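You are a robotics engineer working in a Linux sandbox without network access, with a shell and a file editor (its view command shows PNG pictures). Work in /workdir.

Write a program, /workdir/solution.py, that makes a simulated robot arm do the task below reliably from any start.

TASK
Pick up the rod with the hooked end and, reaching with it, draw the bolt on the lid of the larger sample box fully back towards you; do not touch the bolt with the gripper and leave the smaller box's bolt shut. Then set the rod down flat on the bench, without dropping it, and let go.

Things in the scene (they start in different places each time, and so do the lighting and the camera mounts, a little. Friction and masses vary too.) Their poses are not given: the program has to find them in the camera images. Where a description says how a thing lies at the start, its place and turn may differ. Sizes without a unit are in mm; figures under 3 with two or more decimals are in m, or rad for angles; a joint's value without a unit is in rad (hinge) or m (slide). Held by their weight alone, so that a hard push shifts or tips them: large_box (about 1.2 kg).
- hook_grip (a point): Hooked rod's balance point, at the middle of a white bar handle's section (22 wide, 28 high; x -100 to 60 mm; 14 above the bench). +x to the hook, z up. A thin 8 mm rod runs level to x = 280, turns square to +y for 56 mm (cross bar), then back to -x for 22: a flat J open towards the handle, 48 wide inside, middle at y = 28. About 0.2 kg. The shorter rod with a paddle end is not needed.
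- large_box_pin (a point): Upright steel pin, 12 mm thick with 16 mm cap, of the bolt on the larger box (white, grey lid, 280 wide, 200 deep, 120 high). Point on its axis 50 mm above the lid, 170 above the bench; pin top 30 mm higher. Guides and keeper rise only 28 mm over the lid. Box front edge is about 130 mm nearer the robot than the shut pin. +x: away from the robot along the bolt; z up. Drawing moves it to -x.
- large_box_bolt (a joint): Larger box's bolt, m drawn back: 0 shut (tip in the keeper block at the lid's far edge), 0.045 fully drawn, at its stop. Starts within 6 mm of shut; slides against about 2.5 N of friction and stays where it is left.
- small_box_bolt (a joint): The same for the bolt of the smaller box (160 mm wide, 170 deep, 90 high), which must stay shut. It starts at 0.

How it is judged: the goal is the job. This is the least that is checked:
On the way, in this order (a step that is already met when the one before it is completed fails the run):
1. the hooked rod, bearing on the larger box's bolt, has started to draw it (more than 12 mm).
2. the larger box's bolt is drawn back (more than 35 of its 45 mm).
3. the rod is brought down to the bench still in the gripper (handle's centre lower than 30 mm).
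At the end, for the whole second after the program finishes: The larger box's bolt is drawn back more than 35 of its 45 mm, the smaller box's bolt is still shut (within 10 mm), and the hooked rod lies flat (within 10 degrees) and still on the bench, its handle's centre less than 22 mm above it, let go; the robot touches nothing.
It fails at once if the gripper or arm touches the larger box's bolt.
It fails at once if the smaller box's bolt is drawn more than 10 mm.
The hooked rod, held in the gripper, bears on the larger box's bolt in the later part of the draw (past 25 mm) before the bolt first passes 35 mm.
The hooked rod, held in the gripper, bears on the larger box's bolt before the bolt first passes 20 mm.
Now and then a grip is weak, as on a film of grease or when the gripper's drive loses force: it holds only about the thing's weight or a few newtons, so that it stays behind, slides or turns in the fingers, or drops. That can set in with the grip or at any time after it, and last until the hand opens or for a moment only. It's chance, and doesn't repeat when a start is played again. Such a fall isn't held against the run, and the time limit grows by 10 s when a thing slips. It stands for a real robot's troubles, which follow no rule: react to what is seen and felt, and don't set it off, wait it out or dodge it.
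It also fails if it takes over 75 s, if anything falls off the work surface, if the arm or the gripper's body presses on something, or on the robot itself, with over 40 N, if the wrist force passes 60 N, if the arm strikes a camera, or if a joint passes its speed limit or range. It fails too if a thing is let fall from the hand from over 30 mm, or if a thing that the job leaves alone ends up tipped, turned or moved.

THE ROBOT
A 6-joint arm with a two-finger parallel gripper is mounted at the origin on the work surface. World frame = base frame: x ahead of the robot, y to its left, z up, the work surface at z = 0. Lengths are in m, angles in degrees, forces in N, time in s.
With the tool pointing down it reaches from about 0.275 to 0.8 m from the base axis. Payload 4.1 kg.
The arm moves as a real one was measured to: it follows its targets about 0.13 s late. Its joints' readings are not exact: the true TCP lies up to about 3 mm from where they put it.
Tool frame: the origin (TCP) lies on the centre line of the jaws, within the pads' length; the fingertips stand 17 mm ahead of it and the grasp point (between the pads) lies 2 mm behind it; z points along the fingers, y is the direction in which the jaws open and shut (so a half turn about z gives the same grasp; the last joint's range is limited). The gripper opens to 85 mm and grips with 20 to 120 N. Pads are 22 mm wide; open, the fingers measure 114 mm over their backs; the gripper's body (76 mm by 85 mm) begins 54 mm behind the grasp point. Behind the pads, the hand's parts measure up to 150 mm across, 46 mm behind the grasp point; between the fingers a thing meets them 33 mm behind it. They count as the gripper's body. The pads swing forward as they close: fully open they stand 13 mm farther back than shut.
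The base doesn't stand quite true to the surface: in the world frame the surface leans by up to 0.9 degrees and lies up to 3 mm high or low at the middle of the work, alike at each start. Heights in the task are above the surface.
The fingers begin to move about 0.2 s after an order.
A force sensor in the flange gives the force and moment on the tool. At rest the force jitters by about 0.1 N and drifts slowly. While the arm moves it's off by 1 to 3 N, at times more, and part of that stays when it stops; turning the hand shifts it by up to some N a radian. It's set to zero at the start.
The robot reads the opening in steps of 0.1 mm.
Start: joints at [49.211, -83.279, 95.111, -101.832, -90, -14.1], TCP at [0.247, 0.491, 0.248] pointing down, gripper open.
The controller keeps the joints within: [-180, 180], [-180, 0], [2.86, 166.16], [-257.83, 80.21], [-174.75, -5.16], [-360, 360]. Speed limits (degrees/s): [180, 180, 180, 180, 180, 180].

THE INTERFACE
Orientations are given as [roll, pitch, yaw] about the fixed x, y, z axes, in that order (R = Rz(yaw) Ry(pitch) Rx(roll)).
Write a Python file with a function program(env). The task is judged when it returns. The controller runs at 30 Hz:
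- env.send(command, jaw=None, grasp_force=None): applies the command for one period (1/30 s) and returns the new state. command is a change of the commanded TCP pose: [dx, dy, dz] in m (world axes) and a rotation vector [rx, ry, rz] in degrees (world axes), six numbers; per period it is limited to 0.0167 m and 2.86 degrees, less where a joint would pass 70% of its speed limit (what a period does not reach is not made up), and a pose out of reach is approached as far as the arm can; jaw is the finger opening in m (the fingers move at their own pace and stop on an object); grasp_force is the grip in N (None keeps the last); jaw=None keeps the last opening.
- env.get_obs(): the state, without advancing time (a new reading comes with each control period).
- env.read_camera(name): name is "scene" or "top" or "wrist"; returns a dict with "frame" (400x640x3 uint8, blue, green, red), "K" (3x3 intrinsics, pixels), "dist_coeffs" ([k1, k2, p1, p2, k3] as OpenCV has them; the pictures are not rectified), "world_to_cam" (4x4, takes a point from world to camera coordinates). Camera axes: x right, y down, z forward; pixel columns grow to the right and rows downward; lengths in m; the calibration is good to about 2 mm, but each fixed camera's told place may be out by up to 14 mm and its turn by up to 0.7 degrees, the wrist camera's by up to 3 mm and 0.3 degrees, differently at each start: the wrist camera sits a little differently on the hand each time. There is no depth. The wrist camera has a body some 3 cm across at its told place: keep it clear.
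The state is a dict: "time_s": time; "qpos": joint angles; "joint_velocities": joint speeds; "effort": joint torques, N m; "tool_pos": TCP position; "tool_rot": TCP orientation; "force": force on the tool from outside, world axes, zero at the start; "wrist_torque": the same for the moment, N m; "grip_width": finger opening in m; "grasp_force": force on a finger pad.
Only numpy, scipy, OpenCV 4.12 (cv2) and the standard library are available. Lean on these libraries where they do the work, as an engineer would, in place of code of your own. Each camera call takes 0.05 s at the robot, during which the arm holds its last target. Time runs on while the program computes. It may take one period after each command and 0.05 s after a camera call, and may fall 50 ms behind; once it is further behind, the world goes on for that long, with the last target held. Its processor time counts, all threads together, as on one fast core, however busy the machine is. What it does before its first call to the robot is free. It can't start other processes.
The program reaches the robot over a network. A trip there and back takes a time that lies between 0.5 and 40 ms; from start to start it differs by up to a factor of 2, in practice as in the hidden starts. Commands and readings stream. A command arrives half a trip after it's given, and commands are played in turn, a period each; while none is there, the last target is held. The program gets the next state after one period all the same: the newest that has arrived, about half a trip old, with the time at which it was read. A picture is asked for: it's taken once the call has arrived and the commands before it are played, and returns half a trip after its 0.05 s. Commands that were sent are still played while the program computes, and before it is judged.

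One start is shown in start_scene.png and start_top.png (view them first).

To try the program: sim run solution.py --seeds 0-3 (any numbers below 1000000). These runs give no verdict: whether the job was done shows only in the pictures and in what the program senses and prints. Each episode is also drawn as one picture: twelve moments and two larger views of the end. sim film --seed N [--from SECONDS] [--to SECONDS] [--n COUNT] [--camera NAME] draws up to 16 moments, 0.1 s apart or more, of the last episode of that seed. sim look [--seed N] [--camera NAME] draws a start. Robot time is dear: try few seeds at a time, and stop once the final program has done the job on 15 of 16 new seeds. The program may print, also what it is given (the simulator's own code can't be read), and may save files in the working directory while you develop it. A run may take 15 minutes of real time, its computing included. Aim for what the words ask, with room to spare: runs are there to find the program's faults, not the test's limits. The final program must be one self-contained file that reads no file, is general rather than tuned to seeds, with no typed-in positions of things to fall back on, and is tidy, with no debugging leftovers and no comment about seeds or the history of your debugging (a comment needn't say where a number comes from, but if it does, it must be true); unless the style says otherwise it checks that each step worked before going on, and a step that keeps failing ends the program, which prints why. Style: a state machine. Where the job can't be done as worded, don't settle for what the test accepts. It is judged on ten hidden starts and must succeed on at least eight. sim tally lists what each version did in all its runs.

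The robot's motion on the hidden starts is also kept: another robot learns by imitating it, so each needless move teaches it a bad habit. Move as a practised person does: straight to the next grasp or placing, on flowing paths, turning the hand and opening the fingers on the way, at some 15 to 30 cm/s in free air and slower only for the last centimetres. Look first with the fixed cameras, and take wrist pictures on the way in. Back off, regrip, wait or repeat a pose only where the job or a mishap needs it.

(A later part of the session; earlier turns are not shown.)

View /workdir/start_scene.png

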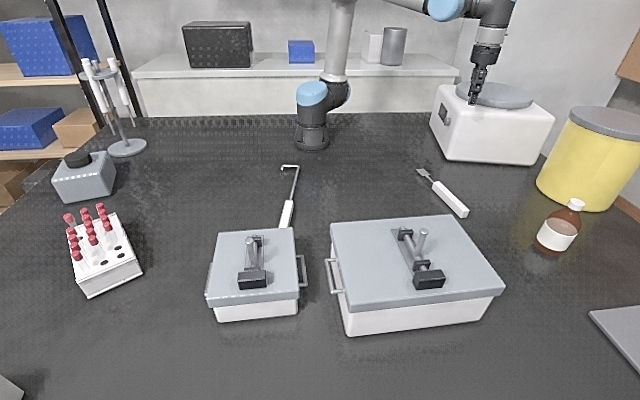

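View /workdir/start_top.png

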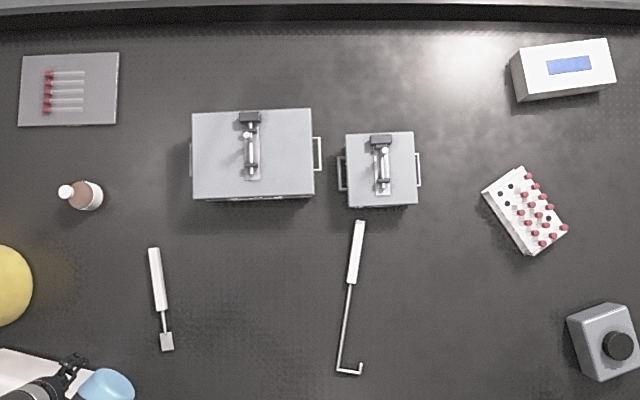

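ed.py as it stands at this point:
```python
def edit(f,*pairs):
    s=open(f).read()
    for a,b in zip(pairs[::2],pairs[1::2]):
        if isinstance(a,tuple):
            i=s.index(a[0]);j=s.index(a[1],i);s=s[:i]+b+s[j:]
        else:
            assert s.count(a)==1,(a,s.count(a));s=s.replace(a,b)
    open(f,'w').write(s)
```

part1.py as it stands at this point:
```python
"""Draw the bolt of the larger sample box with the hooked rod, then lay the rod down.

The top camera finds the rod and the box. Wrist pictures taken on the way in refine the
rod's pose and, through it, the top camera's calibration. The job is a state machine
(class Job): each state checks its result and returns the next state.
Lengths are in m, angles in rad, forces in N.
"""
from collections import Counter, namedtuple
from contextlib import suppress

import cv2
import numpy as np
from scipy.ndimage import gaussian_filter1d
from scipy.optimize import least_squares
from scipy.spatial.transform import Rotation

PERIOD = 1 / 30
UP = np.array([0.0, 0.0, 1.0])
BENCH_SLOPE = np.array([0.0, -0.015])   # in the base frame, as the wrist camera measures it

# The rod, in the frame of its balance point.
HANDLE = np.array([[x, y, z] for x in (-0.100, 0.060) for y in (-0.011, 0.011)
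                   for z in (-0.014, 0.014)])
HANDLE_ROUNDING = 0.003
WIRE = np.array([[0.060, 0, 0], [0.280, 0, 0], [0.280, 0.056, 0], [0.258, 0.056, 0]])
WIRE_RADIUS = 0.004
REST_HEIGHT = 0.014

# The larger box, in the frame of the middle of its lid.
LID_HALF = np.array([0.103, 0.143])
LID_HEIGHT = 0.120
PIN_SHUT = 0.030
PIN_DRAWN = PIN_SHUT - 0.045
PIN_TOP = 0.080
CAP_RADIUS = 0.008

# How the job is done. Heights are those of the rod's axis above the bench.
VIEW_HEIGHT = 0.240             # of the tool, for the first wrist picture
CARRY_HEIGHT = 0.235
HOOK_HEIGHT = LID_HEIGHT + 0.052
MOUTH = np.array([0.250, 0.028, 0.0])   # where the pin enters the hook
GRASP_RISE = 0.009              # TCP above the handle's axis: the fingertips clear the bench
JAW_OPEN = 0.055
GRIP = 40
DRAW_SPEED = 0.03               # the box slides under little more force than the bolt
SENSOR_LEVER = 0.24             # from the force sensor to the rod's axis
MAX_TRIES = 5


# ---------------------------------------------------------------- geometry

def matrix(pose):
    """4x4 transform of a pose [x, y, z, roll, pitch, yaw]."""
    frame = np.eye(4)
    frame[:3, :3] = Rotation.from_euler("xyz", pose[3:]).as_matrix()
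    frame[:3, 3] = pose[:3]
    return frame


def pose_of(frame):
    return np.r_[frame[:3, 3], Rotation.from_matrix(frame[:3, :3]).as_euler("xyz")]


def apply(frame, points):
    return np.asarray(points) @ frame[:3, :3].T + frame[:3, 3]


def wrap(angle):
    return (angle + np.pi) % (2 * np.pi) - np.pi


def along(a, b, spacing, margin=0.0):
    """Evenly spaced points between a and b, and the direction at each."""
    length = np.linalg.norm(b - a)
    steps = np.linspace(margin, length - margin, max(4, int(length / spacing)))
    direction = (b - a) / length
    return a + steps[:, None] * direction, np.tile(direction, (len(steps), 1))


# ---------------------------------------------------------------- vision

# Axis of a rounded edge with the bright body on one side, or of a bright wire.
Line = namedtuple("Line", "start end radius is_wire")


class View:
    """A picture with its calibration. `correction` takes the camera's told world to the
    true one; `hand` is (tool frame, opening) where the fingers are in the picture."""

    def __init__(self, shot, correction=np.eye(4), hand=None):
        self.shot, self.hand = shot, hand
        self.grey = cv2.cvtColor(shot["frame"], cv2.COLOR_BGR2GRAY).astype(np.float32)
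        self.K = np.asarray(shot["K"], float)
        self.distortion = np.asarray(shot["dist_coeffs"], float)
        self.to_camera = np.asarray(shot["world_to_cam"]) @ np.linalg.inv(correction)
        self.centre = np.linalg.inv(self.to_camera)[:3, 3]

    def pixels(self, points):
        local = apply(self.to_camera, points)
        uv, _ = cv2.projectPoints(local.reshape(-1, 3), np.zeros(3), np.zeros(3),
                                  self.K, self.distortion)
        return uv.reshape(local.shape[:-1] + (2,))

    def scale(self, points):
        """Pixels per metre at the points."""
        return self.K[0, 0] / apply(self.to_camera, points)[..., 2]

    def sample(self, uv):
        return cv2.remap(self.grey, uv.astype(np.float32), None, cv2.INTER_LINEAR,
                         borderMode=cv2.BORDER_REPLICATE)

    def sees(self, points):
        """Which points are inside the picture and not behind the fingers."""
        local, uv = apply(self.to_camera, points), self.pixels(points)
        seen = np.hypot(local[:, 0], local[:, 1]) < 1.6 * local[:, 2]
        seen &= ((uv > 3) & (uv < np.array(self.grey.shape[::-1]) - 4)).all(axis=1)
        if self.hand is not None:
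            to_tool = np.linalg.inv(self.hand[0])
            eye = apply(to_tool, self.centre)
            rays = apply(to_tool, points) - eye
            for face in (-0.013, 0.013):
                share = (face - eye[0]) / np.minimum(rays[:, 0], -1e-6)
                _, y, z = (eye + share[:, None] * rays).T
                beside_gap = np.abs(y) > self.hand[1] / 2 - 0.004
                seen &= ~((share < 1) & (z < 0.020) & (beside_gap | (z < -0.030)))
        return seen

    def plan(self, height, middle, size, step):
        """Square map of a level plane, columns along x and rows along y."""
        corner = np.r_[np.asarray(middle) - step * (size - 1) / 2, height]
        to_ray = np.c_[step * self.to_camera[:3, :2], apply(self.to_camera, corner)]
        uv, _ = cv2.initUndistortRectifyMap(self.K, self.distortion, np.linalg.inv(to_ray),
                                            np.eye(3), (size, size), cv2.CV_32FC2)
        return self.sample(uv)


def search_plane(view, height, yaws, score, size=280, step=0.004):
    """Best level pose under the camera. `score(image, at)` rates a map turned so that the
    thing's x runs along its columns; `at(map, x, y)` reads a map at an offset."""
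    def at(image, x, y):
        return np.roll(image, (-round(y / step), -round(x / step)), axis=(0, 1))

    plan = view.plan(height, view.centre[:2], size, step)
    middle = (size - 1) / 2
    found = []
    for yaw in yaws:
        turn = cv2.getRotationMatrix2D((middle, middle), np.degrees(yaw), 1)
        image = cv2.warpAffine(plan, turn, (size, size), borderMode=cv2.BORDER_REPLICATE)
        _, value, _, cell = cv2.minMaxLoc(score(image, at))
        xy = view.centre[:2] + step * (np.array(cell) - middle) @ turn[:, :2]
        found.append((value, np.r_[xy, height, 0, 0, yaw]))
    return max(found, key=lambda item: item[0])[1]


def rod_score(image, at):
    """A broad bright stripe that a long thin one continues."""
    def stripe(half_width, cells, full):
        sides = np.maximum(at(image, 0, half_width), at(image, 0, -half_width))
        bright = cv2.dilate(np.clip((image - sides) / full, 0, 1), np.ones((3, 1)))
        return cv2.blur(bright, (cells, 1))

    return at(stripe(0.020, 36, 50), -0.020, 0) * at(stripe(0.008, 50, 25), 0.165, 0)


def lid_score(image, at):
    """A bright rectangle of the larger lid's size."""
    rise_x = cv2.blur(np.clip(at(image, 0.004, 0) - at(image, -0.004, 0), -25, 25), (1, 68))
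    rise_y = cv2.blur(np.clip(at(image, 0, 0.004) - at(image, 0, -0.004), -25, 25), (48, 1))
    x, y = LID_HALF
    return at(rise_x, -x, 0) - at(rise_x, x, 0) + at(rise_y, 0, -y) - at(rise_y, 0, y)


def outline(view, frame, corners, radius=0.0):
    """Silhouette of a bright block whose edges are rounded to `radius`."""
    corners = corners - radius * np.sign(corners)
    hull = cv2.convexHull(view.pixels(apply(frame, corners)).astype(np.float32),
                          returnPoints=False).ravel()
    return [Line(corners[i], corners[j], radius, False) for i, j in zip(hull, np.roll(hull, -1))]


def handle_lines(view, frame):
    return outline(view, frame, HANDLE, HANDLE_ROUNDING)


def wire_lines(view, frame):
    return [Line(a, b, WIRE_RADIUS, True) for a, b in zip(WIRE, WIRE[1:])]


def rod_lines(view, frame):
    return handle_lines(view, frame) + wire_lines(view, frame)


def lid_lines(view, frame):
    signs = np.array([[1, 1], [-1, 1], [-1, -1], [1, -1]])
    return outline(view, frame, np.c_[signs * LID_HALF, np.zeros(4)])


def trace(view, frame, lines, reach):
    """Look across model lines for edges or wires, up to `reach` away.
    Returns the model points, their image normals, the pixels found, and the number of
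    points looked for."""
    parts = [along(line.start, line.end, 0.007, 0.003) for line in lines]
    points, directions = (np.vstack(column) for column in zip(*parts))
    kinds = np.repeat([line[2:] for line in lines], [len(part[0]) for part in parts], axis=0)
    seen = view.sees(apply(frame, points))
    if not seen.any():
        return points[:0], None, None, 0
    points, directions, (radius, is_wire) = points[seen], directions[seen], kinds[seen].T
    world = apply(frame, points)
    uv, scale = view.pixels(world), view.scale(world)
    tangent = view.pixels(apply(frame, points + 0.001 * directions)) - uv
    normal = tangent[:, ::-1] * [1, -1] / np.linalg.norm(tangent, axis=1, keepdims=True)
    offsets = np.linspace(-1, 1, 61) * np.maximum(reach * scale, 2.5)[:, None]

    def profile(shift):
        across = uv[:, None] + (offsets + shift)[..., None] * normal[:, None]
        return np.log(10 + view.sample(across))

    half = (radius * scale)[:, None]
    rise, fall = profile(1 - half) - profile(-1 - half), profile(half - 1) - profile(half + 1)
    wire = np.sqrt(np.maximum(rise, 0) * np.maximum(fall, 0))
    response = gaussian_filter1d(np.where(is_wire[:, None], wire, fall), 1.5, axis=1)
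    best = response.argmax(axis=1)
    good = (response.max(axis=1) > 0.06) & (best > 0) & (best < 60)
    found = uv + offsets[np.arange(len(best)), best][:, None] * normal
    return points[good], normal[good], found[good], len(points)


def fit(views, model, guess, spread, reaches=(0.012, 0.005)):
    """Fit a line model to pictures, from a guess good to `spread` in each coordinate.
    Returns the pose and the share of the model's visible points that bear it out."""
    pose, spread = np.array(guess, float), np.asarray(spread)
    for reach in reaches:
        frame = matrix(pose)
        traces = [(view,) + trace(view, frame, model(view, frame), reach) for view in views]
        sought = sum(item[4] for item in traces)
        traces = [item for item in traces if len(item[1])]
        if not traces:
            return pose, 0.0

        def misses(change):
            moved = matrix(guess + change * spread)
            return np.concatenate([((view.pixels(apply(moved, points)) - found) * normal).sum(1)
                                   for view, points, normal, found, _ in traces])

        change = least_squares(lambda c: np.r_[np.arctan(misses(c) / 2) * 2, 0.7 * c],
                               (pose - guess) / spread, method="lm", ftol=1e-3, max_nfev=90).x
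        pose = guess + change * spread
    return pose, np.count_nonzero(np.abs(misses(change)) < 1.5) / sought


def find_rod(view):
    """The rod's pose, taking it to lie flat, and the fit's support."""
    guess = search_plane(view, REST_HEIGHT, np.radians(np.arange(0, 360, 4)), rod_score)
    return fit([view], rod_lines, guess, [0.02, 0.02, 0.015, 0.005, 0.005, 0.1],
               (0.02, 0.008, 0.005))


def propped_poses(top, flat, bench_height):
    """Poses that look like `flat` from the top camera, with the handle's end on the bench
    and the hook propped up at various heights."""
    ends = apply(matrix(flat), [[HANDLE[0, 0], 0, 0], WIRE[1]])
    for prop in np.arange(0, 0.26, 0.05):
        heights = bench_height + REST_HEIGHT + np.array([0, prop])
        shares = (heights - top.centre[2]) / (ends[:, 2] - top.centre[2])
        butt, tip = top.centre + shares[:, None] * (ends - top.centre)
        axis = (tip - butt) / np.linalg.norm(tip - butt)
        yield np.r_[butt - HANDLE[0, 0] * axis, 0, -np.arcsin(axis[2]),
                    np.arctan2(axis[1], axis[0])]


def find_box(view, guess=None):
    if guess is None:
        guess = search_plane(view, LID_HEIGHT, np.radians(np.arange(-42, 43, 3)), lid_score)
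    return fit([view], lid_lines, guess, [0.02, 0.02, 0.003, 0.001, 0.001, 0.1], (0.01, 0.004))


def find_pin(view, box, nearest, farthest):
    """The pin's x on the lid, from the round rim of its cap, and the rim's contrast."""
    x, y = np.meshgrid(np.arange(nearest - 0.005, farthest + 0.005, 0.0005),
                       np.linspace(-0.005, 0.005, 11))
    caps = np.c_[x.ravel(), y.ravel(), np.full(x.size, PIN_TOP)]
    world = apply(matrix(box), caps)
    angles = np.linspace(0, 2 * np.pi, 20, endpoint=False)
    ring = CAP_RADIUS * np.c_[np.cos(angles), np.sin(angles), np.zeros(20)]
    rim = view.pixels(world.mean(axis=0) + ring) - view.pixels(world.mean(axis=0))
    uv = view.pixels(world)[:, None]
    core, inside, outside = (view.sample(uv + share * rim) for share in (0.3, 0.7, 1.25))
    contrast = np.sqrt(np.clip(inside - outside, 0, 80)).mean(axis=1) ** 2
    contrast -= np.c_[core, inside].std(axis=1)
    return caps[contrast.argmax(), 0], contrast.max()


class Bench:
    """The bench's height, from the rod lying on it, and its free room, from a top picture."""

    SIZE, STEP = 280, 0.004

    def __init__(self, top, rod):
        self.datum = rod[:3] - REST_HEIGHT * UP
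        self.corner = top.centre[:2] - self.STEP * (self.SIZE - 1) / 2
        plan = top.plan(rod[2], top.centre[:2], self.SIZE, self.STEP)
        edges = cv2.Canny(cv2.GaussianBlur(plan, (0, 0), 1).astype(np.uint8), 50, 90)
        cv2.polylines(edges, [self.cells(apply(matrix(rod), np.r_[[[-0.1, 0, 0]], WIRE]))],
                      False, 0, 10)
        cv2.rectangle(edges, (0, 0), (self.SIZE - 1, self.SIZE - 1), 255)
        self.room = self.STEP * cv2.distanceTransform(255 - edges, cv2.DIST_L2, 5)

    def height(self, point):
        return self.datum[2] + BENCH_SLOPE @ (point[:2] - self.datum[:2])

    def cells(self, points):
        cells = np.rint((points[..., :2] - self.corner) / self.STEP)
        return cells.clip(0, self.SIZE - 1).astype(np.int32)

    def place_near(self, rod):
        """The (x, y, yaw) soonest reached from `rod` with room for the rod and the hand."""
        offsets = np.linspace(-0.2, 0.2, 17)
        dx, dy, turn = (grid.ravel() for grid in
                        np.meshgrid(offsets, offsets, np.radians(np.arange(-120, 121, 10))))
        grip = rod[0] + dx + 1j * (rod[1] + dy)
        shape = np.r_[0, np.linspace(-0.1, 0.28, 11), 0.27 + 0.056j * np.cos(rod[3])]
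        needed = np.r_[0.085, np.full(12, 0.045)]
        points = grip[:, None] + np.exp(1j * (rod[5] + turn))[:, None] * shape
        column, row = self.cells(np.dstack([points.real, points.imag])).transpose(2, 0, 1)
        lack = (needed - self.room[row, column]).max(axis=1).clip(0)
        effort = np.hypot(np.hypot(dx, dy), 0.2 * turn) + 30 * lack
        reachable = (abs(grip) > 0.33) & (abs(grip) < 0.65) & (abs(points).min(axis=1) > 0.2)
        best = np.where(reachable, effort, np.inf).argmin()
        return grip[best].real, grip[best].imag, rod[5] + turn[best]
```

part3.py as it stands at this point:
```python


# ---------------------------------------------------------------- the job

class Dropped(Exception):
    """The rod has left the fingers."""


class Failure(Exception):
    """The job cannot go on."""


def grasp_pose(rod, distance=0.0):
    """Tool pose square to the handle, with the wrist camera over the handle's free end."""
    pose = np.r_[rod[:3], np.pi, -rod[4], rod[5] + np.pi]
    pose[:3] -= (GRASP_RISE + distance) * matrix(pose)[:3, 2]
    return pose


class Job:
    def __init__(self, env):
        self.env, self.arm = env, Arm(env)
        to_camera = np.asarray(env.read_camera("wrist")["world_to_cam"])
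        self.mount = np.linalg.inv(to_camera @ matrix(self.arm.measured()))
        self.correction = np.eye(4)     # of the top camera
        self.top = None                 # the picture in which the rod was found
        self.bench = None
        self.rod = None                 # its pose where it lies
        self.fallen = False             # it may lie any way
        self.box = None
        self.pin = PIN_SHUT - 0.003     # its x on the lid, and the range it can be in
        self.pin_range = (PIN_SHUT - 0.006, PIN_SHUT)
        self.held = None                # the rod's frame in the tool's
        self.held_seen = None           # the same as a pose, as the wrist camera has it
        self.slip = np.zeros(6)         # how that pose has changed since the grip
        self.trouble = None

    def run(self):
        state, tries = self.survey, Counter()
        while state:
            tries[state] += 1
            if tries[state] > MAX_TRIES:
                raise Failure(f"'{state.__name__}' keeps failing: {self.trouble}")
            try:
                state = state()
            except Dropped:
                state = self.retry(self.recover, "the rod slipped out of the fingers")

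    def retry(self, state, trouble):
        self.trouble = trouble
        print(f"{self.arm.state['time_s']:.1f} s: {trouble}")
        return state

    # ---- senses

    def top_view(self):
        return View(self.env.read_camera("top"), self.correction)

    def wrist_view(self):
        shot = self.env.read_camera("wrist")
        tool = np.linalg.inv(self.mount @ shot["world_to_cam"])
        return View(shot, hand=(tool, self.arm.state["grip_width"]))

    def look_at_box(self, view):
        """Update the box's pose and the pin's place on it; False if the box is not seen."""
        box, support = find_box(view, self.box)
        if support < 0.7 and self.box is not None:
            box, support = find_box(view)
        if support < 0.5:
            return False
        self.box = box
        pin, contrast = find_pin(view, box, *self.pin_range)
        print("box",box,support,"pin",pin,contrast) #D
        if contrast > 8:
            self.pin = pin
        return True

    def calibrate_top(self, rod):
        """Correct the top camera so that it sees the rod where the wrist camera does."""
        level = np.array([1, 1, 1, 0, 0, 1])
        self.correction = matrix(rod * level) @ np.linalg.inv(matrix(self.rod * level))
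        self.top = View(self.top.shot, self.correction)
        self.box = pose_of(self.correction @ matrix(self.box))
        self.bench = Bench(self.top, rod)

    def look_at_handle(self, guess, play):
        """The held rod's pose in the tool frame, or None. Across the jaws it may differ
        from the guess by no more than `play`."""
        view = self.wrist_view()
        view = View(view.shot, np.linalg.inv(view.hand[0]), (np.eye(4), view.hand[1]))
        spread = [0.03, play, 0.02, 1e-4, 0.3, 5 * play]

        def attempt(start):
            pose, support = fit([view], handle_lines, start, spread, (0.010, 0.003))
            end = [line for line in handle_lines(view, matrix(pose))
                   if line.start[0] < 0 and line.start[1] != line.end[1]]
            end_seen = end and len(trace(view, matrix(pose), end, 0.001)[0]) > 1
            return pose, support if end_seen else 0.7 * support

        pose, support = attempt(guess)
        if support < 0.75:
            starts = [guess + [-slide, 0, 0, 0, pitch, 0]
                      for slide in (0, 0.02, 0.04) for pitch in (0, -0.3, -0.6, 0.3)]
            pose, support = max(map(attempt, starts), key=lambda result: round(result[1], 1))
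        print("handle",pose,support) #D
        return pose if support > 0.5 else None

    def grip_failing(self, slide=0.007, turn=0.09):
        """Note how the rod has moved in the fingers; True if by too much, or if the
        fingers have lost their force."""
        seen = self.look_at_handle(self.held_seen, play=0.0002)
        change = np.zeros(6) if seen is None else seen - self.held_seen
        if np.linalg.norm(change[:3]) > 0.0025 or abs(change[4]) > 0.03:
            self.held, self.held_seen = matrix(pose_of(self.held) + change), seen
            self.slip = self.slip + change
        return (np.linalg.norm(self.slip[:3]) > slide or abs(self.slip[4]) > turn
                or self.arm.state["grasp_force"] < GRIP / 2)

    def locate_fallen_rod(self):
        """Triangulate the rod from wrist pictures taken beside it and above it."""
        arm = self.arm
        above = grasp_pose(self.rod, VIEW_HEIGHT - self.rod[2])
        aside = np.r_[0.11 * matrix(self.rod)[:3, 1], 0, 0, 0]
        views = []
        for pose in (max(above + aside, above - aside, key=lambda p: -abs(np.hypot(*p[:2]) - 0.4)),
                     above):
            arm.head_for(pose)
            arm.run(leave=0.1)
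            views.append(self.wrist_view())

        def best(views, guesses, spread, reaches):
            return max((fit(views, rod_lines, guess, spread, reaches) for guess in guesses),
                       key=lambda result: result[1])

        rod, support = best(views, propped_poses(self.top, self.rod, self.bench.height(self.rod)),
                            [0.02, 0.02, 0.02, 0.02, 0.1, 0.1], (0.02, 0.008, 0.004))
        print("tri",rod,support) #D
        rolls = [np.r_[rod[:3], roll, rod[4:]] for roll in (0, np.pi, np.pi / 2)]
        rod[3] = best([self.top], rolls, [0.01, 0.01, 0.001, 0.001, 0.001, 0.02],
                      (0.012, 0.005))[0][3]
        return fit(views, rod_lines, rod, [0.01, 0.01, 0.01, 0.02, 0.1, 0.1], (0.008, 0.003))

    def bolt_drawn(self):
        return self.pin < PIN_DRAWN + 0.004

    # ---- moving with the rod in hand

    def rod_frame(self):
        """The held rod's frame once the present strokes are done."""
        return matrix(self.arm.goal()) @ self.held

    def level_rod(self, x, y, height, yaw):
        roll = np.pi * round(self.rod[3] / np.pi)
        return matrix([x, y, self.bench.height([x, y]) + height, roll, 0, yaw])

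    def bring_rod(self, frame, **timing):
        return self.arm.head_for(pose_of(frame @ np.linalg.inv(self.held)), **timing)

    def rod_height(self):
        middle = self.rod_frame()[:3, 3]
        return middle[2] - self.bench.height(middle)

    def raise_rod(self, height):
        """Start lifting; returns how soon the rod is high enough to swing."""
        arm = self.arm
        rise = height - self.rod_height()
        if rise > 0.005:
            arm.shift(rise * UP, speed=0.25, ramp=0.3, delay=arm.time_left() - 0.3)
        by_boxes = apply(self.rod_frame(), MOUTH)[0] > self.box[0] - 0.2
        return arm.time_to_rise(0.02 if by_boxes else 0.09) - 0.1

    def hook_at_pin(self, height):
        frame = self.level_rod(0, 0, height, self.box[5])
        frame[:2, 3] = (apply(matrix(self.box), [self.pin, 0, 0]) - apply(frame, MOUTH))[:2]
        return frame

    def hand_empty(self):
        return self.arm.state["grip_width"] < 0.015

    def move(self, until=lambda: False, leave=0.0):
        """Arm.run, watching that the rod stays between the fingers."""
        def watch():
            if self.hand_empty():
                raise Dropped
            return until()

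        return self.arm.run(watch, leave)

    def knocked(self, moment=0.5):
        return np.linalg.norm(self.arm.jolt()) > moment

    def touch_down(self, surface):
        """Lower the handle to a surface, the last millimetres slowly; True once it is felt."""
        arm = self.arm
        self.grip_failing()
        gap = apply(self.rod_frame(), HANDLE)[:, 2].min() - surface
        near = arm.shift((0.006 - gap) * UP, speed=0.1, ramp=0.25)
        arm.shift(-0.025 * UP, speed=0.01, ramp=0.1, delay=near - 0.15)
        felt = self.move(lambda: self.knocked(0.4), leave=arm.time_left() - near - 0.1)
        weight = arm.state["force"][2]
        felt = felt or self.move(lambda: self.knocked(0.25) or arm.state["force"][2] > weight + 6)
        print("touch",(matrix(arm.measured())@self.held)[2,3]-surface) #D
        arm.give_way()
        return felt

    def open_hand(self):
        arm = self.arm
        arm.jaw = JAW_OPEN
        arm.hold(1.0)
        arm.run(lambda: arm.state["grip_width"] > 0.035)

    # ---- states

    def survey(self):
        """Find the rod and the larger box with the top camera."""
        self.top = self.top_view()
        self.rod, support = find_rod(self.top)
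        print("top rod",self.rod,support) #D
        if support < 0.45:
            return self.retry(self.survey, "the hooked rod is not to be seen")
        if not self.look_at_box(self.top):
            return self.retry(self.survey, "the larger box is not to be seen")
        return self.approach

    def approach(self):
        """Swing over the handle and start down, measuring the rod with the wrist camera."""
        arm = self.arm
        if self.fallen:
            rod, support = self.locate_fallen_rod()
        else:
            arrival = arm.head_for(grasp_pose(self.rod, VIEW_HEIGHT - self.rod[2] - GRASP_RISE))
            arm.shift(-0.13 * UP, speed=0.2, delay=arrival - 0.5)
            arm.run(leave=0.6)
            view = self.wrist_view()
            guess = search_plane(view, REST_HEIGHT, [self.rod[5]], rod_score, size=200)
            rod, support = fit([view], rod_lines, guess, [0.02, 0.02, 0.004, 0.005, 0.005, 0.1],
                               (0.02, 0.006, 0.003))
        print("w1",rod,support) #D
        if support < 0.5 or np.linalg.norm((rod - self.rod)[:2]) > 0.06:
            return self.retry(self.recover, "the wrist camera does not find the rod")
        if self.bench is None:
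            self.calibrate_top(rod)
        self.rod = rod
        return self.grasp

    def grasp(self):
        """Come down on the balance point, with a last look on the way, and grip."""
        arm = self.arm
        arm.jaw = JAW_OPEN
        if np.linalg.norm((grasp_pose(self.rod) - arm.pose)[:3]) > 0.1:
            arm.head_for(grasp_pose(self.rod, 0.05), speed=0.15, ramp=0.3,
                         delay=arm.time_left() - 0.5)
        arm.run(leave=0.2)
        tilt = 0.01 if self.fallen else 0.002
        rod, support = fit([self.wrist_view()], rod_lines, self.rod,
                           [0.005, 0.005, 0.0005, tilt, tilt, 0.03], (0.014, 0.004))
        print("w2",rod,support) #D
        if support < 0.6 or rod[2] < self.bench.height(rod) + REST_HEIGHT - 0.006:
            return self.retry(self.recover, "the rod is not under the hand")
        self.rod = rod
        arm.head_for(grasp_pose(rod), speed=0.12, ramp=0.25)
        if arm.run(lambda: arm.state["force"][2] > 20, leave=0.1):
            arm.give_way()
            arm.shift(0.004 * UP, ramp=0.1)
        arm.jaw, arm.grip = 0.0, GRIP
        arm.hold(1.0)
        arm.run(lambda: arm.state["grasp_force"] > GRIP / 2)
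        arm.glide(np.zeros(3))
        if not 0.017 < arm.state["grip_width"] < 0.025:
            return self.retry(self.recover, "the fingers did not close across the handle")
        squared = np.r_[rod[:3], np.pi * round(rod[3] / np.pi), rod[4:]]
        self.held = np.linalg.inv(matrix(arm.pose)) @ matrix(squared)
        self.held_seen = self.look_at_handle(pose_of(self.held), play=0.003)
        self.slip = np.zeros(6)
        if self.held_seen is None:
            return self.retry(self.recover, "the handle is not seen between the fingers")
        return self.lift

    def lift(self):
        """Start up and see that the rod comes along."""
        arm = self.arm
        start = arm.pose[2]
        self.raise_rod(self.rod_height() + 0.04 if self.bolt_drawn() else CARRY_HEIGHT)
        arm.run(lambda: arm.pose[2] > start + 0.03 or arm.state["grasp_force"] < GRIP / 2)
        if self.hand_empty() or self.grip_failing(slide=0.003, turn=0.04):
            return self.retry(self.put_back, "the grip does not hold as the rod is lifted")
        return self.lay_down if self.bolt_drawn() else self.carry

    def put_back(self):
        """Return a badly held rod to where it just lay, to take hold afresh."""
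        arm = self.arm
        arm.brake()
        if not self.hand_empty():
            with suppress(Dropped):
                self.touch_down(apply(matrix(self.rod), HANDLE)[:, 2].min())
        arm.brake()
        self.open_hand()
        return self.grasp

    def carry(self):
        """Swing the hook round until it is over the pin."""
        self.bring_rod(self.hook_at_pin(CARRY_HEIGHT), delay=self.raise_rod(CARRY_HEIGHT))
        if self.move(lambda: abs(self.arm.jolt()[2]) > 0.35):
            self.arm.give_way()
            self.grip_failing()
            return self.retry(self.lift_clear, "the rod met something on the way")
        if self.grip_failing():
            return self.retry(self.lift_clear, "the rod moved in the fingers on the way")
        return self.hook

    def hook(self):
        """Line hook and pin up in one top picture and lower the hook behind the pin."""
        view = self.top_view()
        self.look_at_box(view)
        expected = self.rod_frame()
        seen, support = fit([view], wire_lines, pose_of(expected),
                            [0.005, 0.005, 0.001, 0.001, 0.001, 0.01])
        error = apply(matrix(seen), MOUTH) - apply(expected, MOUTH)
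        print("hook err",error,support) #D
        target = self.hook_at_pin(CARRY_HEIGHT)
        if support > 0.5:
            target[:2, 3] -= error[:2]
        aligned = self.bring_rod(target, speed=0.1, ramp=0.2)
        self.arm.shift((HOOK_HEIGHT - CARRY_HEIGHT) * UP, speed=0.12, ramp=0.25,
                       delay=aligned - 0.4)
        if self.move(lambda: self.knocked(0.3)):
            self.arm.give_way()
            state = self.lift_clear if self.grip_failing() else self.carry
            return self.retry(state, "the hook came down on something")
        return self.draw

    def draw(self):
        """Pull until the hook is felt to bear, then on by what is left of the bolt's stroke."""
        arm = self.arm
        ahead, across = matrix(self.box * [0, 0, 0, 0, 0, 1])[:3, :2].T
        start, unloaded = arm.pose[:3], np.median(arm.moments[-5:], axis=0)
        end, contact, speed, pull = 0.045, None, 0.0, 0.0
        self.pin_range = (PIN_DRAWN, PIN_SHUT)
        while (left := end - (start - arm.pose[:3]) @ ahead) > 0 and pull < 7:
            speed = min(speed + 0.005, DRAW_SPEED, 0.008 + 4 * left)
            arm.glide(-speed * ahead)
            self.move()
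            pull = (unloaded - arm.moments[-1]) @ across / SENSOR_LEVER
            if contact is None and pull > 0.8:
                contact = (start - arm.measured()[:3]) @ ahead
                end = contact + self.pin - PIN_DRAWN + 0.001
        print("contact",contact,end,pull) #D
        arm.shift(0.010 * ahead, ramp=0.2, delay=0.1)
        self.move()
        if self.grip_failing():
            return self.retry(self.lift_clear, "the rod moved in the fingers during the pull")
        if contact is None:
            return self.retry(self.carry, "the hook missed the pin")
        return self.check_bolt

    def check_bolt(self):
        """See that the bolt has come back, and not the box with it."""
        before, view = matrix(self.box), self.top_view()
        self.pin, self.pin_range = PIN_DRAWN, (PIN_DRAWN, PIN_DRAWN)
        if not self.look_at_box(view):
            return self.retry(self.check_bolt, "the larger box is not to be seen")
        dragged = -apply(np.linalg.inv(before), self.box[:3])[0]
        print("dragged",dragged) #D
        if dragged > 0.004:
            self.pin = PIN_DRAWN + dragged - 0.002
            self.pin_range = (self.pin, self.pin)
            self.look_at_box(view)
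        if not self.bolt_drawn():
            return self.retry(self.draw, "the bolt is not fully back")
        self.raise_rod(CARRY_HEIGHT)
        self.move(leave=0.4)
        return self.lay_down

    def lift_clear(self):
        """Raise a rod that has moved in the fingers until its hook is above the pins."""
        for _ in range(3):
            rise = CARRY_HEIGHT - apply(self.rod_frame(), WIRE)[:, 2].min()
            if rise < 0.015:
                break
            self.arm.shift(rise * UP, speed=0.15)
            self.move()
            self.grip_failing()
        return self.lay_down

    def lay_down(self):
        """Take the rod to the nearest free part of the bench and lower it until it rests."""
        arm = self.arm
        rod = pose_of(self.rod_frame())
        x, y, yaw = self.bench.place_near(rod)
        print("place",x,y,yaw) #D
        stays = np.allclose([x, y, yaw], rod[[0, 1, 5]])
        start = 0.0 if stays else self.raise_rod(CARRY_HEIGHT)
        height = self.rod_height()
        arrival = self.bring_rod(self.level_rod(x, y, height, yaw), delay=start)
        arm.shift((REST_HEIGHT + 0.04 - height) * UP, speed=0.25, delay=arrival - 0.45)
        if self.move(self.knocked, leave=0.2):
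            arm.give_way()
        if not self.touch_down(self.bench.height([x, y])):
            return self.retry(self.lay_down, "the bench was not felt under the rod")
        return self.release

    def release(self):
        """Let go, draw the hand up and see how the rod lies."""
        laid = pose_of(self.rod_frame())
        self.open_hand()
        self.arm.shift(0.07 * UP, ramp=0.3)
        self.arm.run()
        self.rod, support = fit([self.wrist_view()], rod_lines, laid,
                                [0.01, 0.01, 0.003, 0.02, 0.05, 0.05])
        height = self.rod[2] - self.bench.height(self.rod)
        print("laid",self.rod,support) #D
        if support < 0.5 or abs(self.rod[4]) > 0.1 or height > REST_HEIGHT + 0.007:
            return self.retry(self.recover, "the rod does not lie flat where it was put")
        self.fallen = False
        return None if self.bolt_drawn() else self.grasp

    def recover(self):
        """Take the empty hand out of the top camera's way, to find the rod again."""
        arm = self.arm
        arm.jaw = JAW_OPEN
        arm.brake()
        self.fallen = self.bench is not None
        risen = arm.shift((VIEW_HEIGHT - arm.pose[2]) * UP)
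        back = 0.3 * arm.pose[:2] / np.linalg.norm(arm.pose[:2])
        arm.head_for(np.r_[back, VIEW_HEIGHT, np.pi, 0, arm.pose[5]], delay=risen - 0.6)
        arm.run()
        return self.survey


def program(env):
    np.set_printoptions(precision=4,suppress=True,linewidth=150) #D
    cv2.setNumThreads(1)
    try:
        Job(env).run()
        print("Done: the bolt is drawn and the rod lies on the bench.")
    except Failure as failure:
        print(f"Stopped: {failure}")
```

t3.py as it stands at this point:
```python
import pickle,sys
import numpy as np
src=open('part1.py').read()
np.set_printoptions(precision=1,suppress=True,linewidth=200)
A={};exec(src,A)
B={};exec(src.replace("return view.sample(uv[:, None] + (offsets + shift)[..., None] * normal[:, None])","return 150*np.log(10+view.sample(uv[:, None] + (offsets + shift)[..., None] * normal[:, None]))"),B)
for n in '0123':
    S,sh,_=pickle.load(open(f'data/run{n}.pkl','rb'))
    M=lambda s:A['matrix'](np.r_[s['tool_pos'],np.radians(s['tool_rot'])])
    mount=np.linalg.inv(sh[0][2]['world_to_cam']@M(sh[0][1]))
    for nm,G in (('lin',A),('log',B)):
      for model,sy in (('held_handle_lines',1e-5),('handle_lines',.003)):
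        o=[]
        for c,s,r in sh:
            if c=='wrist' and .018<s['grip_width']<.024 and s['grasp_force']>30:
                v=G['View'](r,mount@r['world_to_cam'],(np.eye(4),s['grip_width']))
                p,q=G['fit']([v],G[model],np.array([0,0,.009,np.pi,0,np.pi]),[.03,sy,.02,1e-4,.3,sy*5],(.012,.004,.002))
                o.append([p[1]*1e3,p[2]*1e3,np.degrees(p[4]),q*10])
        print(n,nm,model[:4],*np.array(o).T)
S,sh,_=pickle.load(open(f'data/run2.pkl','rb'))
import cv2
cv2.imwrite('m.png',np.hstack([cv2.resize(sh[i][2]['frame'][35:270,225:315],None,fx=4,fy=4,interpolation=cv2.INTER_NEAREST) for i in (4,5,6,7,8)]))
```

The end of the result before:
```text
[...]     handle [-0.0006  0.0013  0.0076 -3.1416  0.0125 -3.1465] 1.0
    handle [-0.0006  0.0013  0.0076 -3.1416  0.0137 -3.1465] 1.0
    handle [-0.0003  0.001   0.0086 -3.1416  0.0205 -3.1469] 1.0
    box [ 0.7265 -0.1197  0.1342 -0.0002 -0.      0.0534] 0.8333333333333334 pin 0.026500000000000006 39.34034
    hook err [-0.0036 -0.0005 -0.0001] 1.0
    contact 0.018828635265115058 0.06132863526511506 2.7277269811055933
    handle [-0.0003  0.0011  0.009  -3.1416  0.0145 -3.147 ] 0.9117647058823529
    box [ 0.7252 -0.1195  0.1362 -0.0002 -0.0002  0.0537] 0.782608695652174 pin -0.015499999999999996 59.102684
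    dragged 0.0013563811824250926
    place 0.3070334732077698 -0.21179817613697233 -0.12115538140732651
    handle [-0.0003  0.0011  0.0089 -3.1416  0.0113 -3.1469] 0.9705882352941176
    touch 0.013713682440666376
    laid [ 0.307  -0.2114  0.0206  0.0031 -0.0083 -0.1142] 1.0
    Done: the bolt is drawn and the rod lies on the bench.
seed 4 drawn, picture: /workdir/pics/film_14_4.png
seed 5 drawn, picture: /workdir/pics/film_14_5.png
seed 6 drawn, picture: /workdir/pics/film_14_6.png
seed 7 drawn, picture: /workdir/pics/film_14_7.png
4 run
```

```bash
cd /workdir; cat > t4.py <<'E'
import pickle,sys
from part1 import *
np.set_printoptions(precision=4,suppress=True,linewidth=150)
S,sh,_=pickle.load(open(f'data/run5.pkl','rb'))
M=lambda s:matrix(np.r_[s['tool_pos'],np.radians(s['tool_rot'])])
mount=np.linalg.inv(sh[0][2]['world_to_cam']@M(sh[0][1]))
W=lambda i:View(sh[i][2],hand=(np.linalg.inv(mount@sh[i][2]['world_to_cam']),sh[i][1]['grip_width']))
print(search_plane(W(2),.014,[3.4875],rod_score,size=200))
o=[]
for i,p in ((2,[0.4678,-0.2262,0.0226,0.008,0.001,3.5009]),(3,[0.4744,-0.2243,0.0227,0.0085,0.0011,3.4989])):
    v=W(i);F=matrix(p);P,n,f,_=trace(v,F,rod_lines(v,F),.02)
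    im=cv2.resize(v.shot['frame'],None,fx=3,fy=3)
    for a,b in zip(v.pixels(apply(F,P)),f):cv2.circle(im,tuple((a*3+1).astype(int)),2,(0,255,0),-1);cv2.circle(im,tuple((b*3+1).astype(int)),2,(0,0,255),-1)
    o.append(im[:,550:1300])
cv2.imwrite('m.png',np.hstack(o))
E
python3 t4.py
```

View /workdir/m.png

```text
[ 0.4878 -0.216   0.014   0.      0.      3.4875]
```

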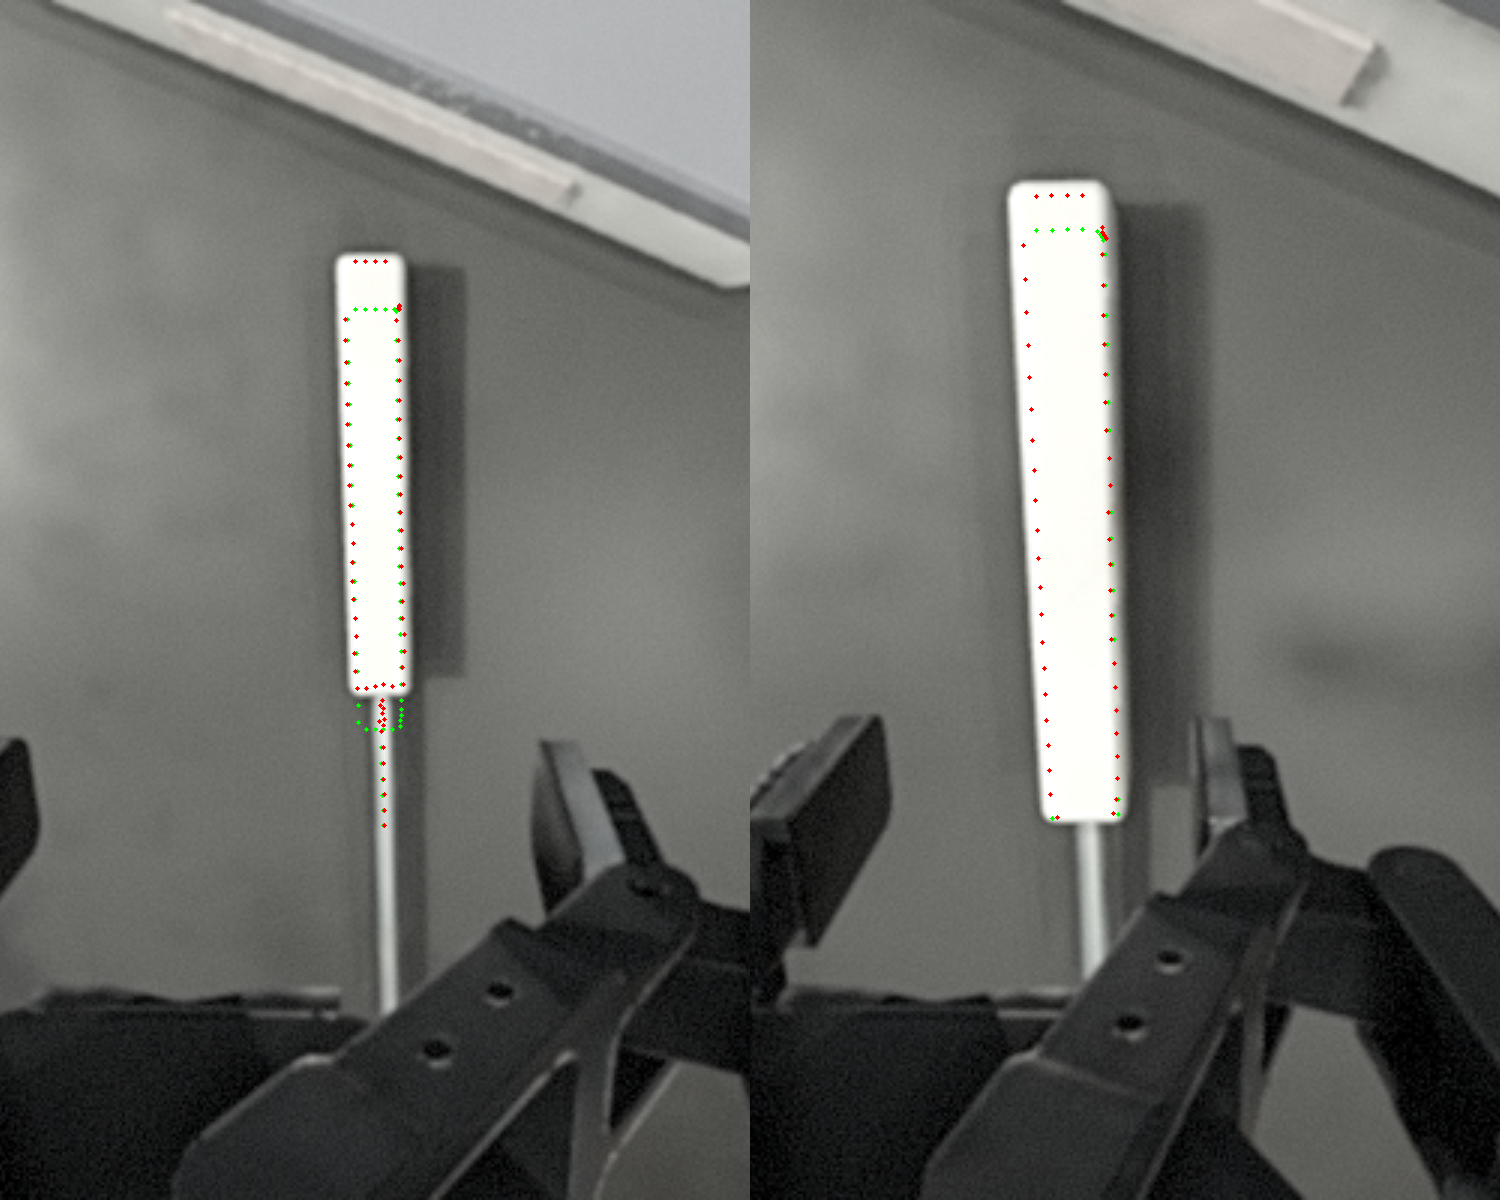

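```bash
cd /workdir; python3 - <<'E'
from ed import edit
edit('part1.py',
"from scipy.optimize import least_squares","from scipy.optimize import approx_fprime",
("        def misses(change)","def find_rod"),'''        def misses(change):
            moved = matrix(pose + change * spread)
            return np.concatenate([((view.pixels(apply(moved, points)) - found) * normal).sum(1)
                                   for view, points, normal, found, _ in traces])

        # One Gauss-Newton step, reweighted so that outliers lose their say gradually.
        miss = left = misses(np.zeros(6))
        slopes = approx_fprime(np.zeros(6), misses, 1e-3).reshape(-1, 6)
        for tolerance in np.geomspace(1000 * reach, 1.5, 8):
            weighted = slopes.T / (1 + (left / tolerance) ** 2)
            change = -np.linalg.solve(weighted @ slopes + np.eye(6),
                                      weighted @ miss + (pose - guess) / spread)
            left = miss + slopes @ change
        pose = pose + change * spread
    return pose, np.count_nonzero(np.abs(left) < 1.5) / sought


''',
"        return np.log(10 + view.sample(across))","        return view.tone(view.sample(across))",
"    def sees(",'''    def tone(self, grey):
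        """Brightness for finding edges. Close up it is logarithmic, so that the outline of
        a shaded side outweighs the edge between that side and the lit top."""
        return grey / 150 if self.hand is None else np.log(10 + grey)

    def sees(''',
("def find_box","def find_pin"),'''def find_box(view, height, guess=None):
    """The pose of the larger box's lid, which lies at `height`, and the fit's support."""
    if guess is None:
        guess = search_plane(view, height, np.radians(np.arange(-42, 43, 3)), lid_score)
    return fit([view], lid_lines, np.r_[guess[:2], height, 0, 0, guess[5]],
               [0.02, 0.02, 1e-4, 1e-4, 1e-4, 0.1], (0.01, 0.004))


''',
"LID_HALF = np.array([0.103, 0.143])","LID_HALF = np.array([0.104, 0.144])")
edit('part3.py',
"        box, support = find_box(view, self.box)\n","        height = LID_HEIGHT + (self.bench.height(self.box) if self.bench else 0.0)\n        box, support = find_box(view, height, self.box)\n",
"find_box(view)","find_box(view, height)",
"support < 0.7 and self.box","support < 0.6 and self.box",
"[0.005, 0.005, 0.001, 0.001, 0.001, 0.01])","[0.008, 0.008, 0.001, 0.001, 0.001, 0.01], (0.014, 0.005))",
'''between the fingers")
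        return self.lift''','''between the fingers")
        self.held[0, 3] = self.held_seen[0]
        return self.lift''',
"[0.02, 0.02, 0.004, 0.005, 0.005, 0.1]","[0.02, 0.02, 0.006, 0.005, 0.005, 0.1]")
E
cat > t5.py <<'E'
import pickle,sys
from part1 import *
np.set_printoptions(precision=1,suppress=True,linewidth=150)
rng=np.random.default_rng(0)
for n in sys.argv[1:]:
    S,sh,_=pickle.load(open(f'data/run{n}.pkl','rb'))
    M=lambda s:matrix(np.r_[s['tool_pos'],np.radians(s['tool_rot'])])
    mount=np.linalg.inv(sh[0][2]['world_to_cam']@M(sh[0][1]))
    W=lambda i:View(sh[i][2],hand=(np.linalg.inv(mount@sh[i][2]['world_to_cam']),sh[i][1]['grip_width']))
    r0,q=find_rod(View(sh[1][2]));g=search_plane(W(2),.014,[r0[5]],rod_score,size=200)
    R=np.array([fit([W(2)],rod_lines,g+rng.uniform(-1,1,6)*[.01,.006,0,0,0,.02],[.02,.02,.006,.005,.005,.1],(.02,.006,.003))[0] for _ in range(15)])
    r=np.median(R,0);l=np.array([1,1,1,0,0,1]);C=matrix(r*l)@np.linalg.inv(matrix(r0*l))
    o=[]
    for c,s,f in sh:
        if c=='top':
            v=View(f,C);b,q=find_box(v,.124);p=find_pin(v,b,-.015,.03);o.append(np.r_[b[0]*1e3,q,p[0]*1e3,p[1]])
    print(n,(g-r)[:2]*1e3,r[:3]*1e3,np.ptp(R,axis=0)[:3]*1e3,*o)
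E
python3 t5.py 0 1 2 3 4 5 6 7
```

```text
0 [-0.6  2.6] [ 474.2 -302.3   22.5] [0.1 0.  0.2] [704.    1.   24.   23.6] [704.1   1.   23.   18.4] [704.1   1.  -16.5  34.1]
1 [-1.8 -3.2] [ 485.5 -211.2   20.4] [0.  0.  0.1] [707.8   1.   31.   61.4] [708.    1.   31.5  63.6] [706.    1.  -14.   64.9]
2 [7.4 6.7] [ 512.7 -218.5   19.7] [ 6.9  0.9 12.8] [698.3   0.9  24.5  32.2] [698.3   0.9  25.   29.6]
3 [-5.3 -3.9] [ 493.4 -216.4   21. ] [0.1 0.1 0.6] [719.1   1.   29.5  58.3] [719.4   1.   29.5  34.9] [718.3   1.  -14.5  55.5]
4 [ 6.5 -2.1] [ 494.2 -151.5   16.7] [0.  0.  0.1] [695.4   0.9  28.   25.2] [695.6   0.9  27.5  13.7] [693.9   0.9 -13.5  56.7]
5 [5.3 4.8] [ 482.5 -220.7   19. ] [0.  0.  0.2] [712.5   1.   26.   34.4] [712.5   0.9  25.   24.4] [711.8   1.  -13.5  56.8]
6 [-0.1 -0.1] [ 425.3 -121.1   21.3] [0.  0.  0.2] [706.7   1.   29.5  44.4] [706.6   1.   29.5  28.9] [705.8   0.9 -16.   35.5]
7 [2.7 2.8] [ 490.3 -189.4   20.4] [0.  0.  0.1] [729.3   1.   26.   71.7] [729.3   1.   26.5  39.4] [728.8   0.9 -16.5  60.3]
```

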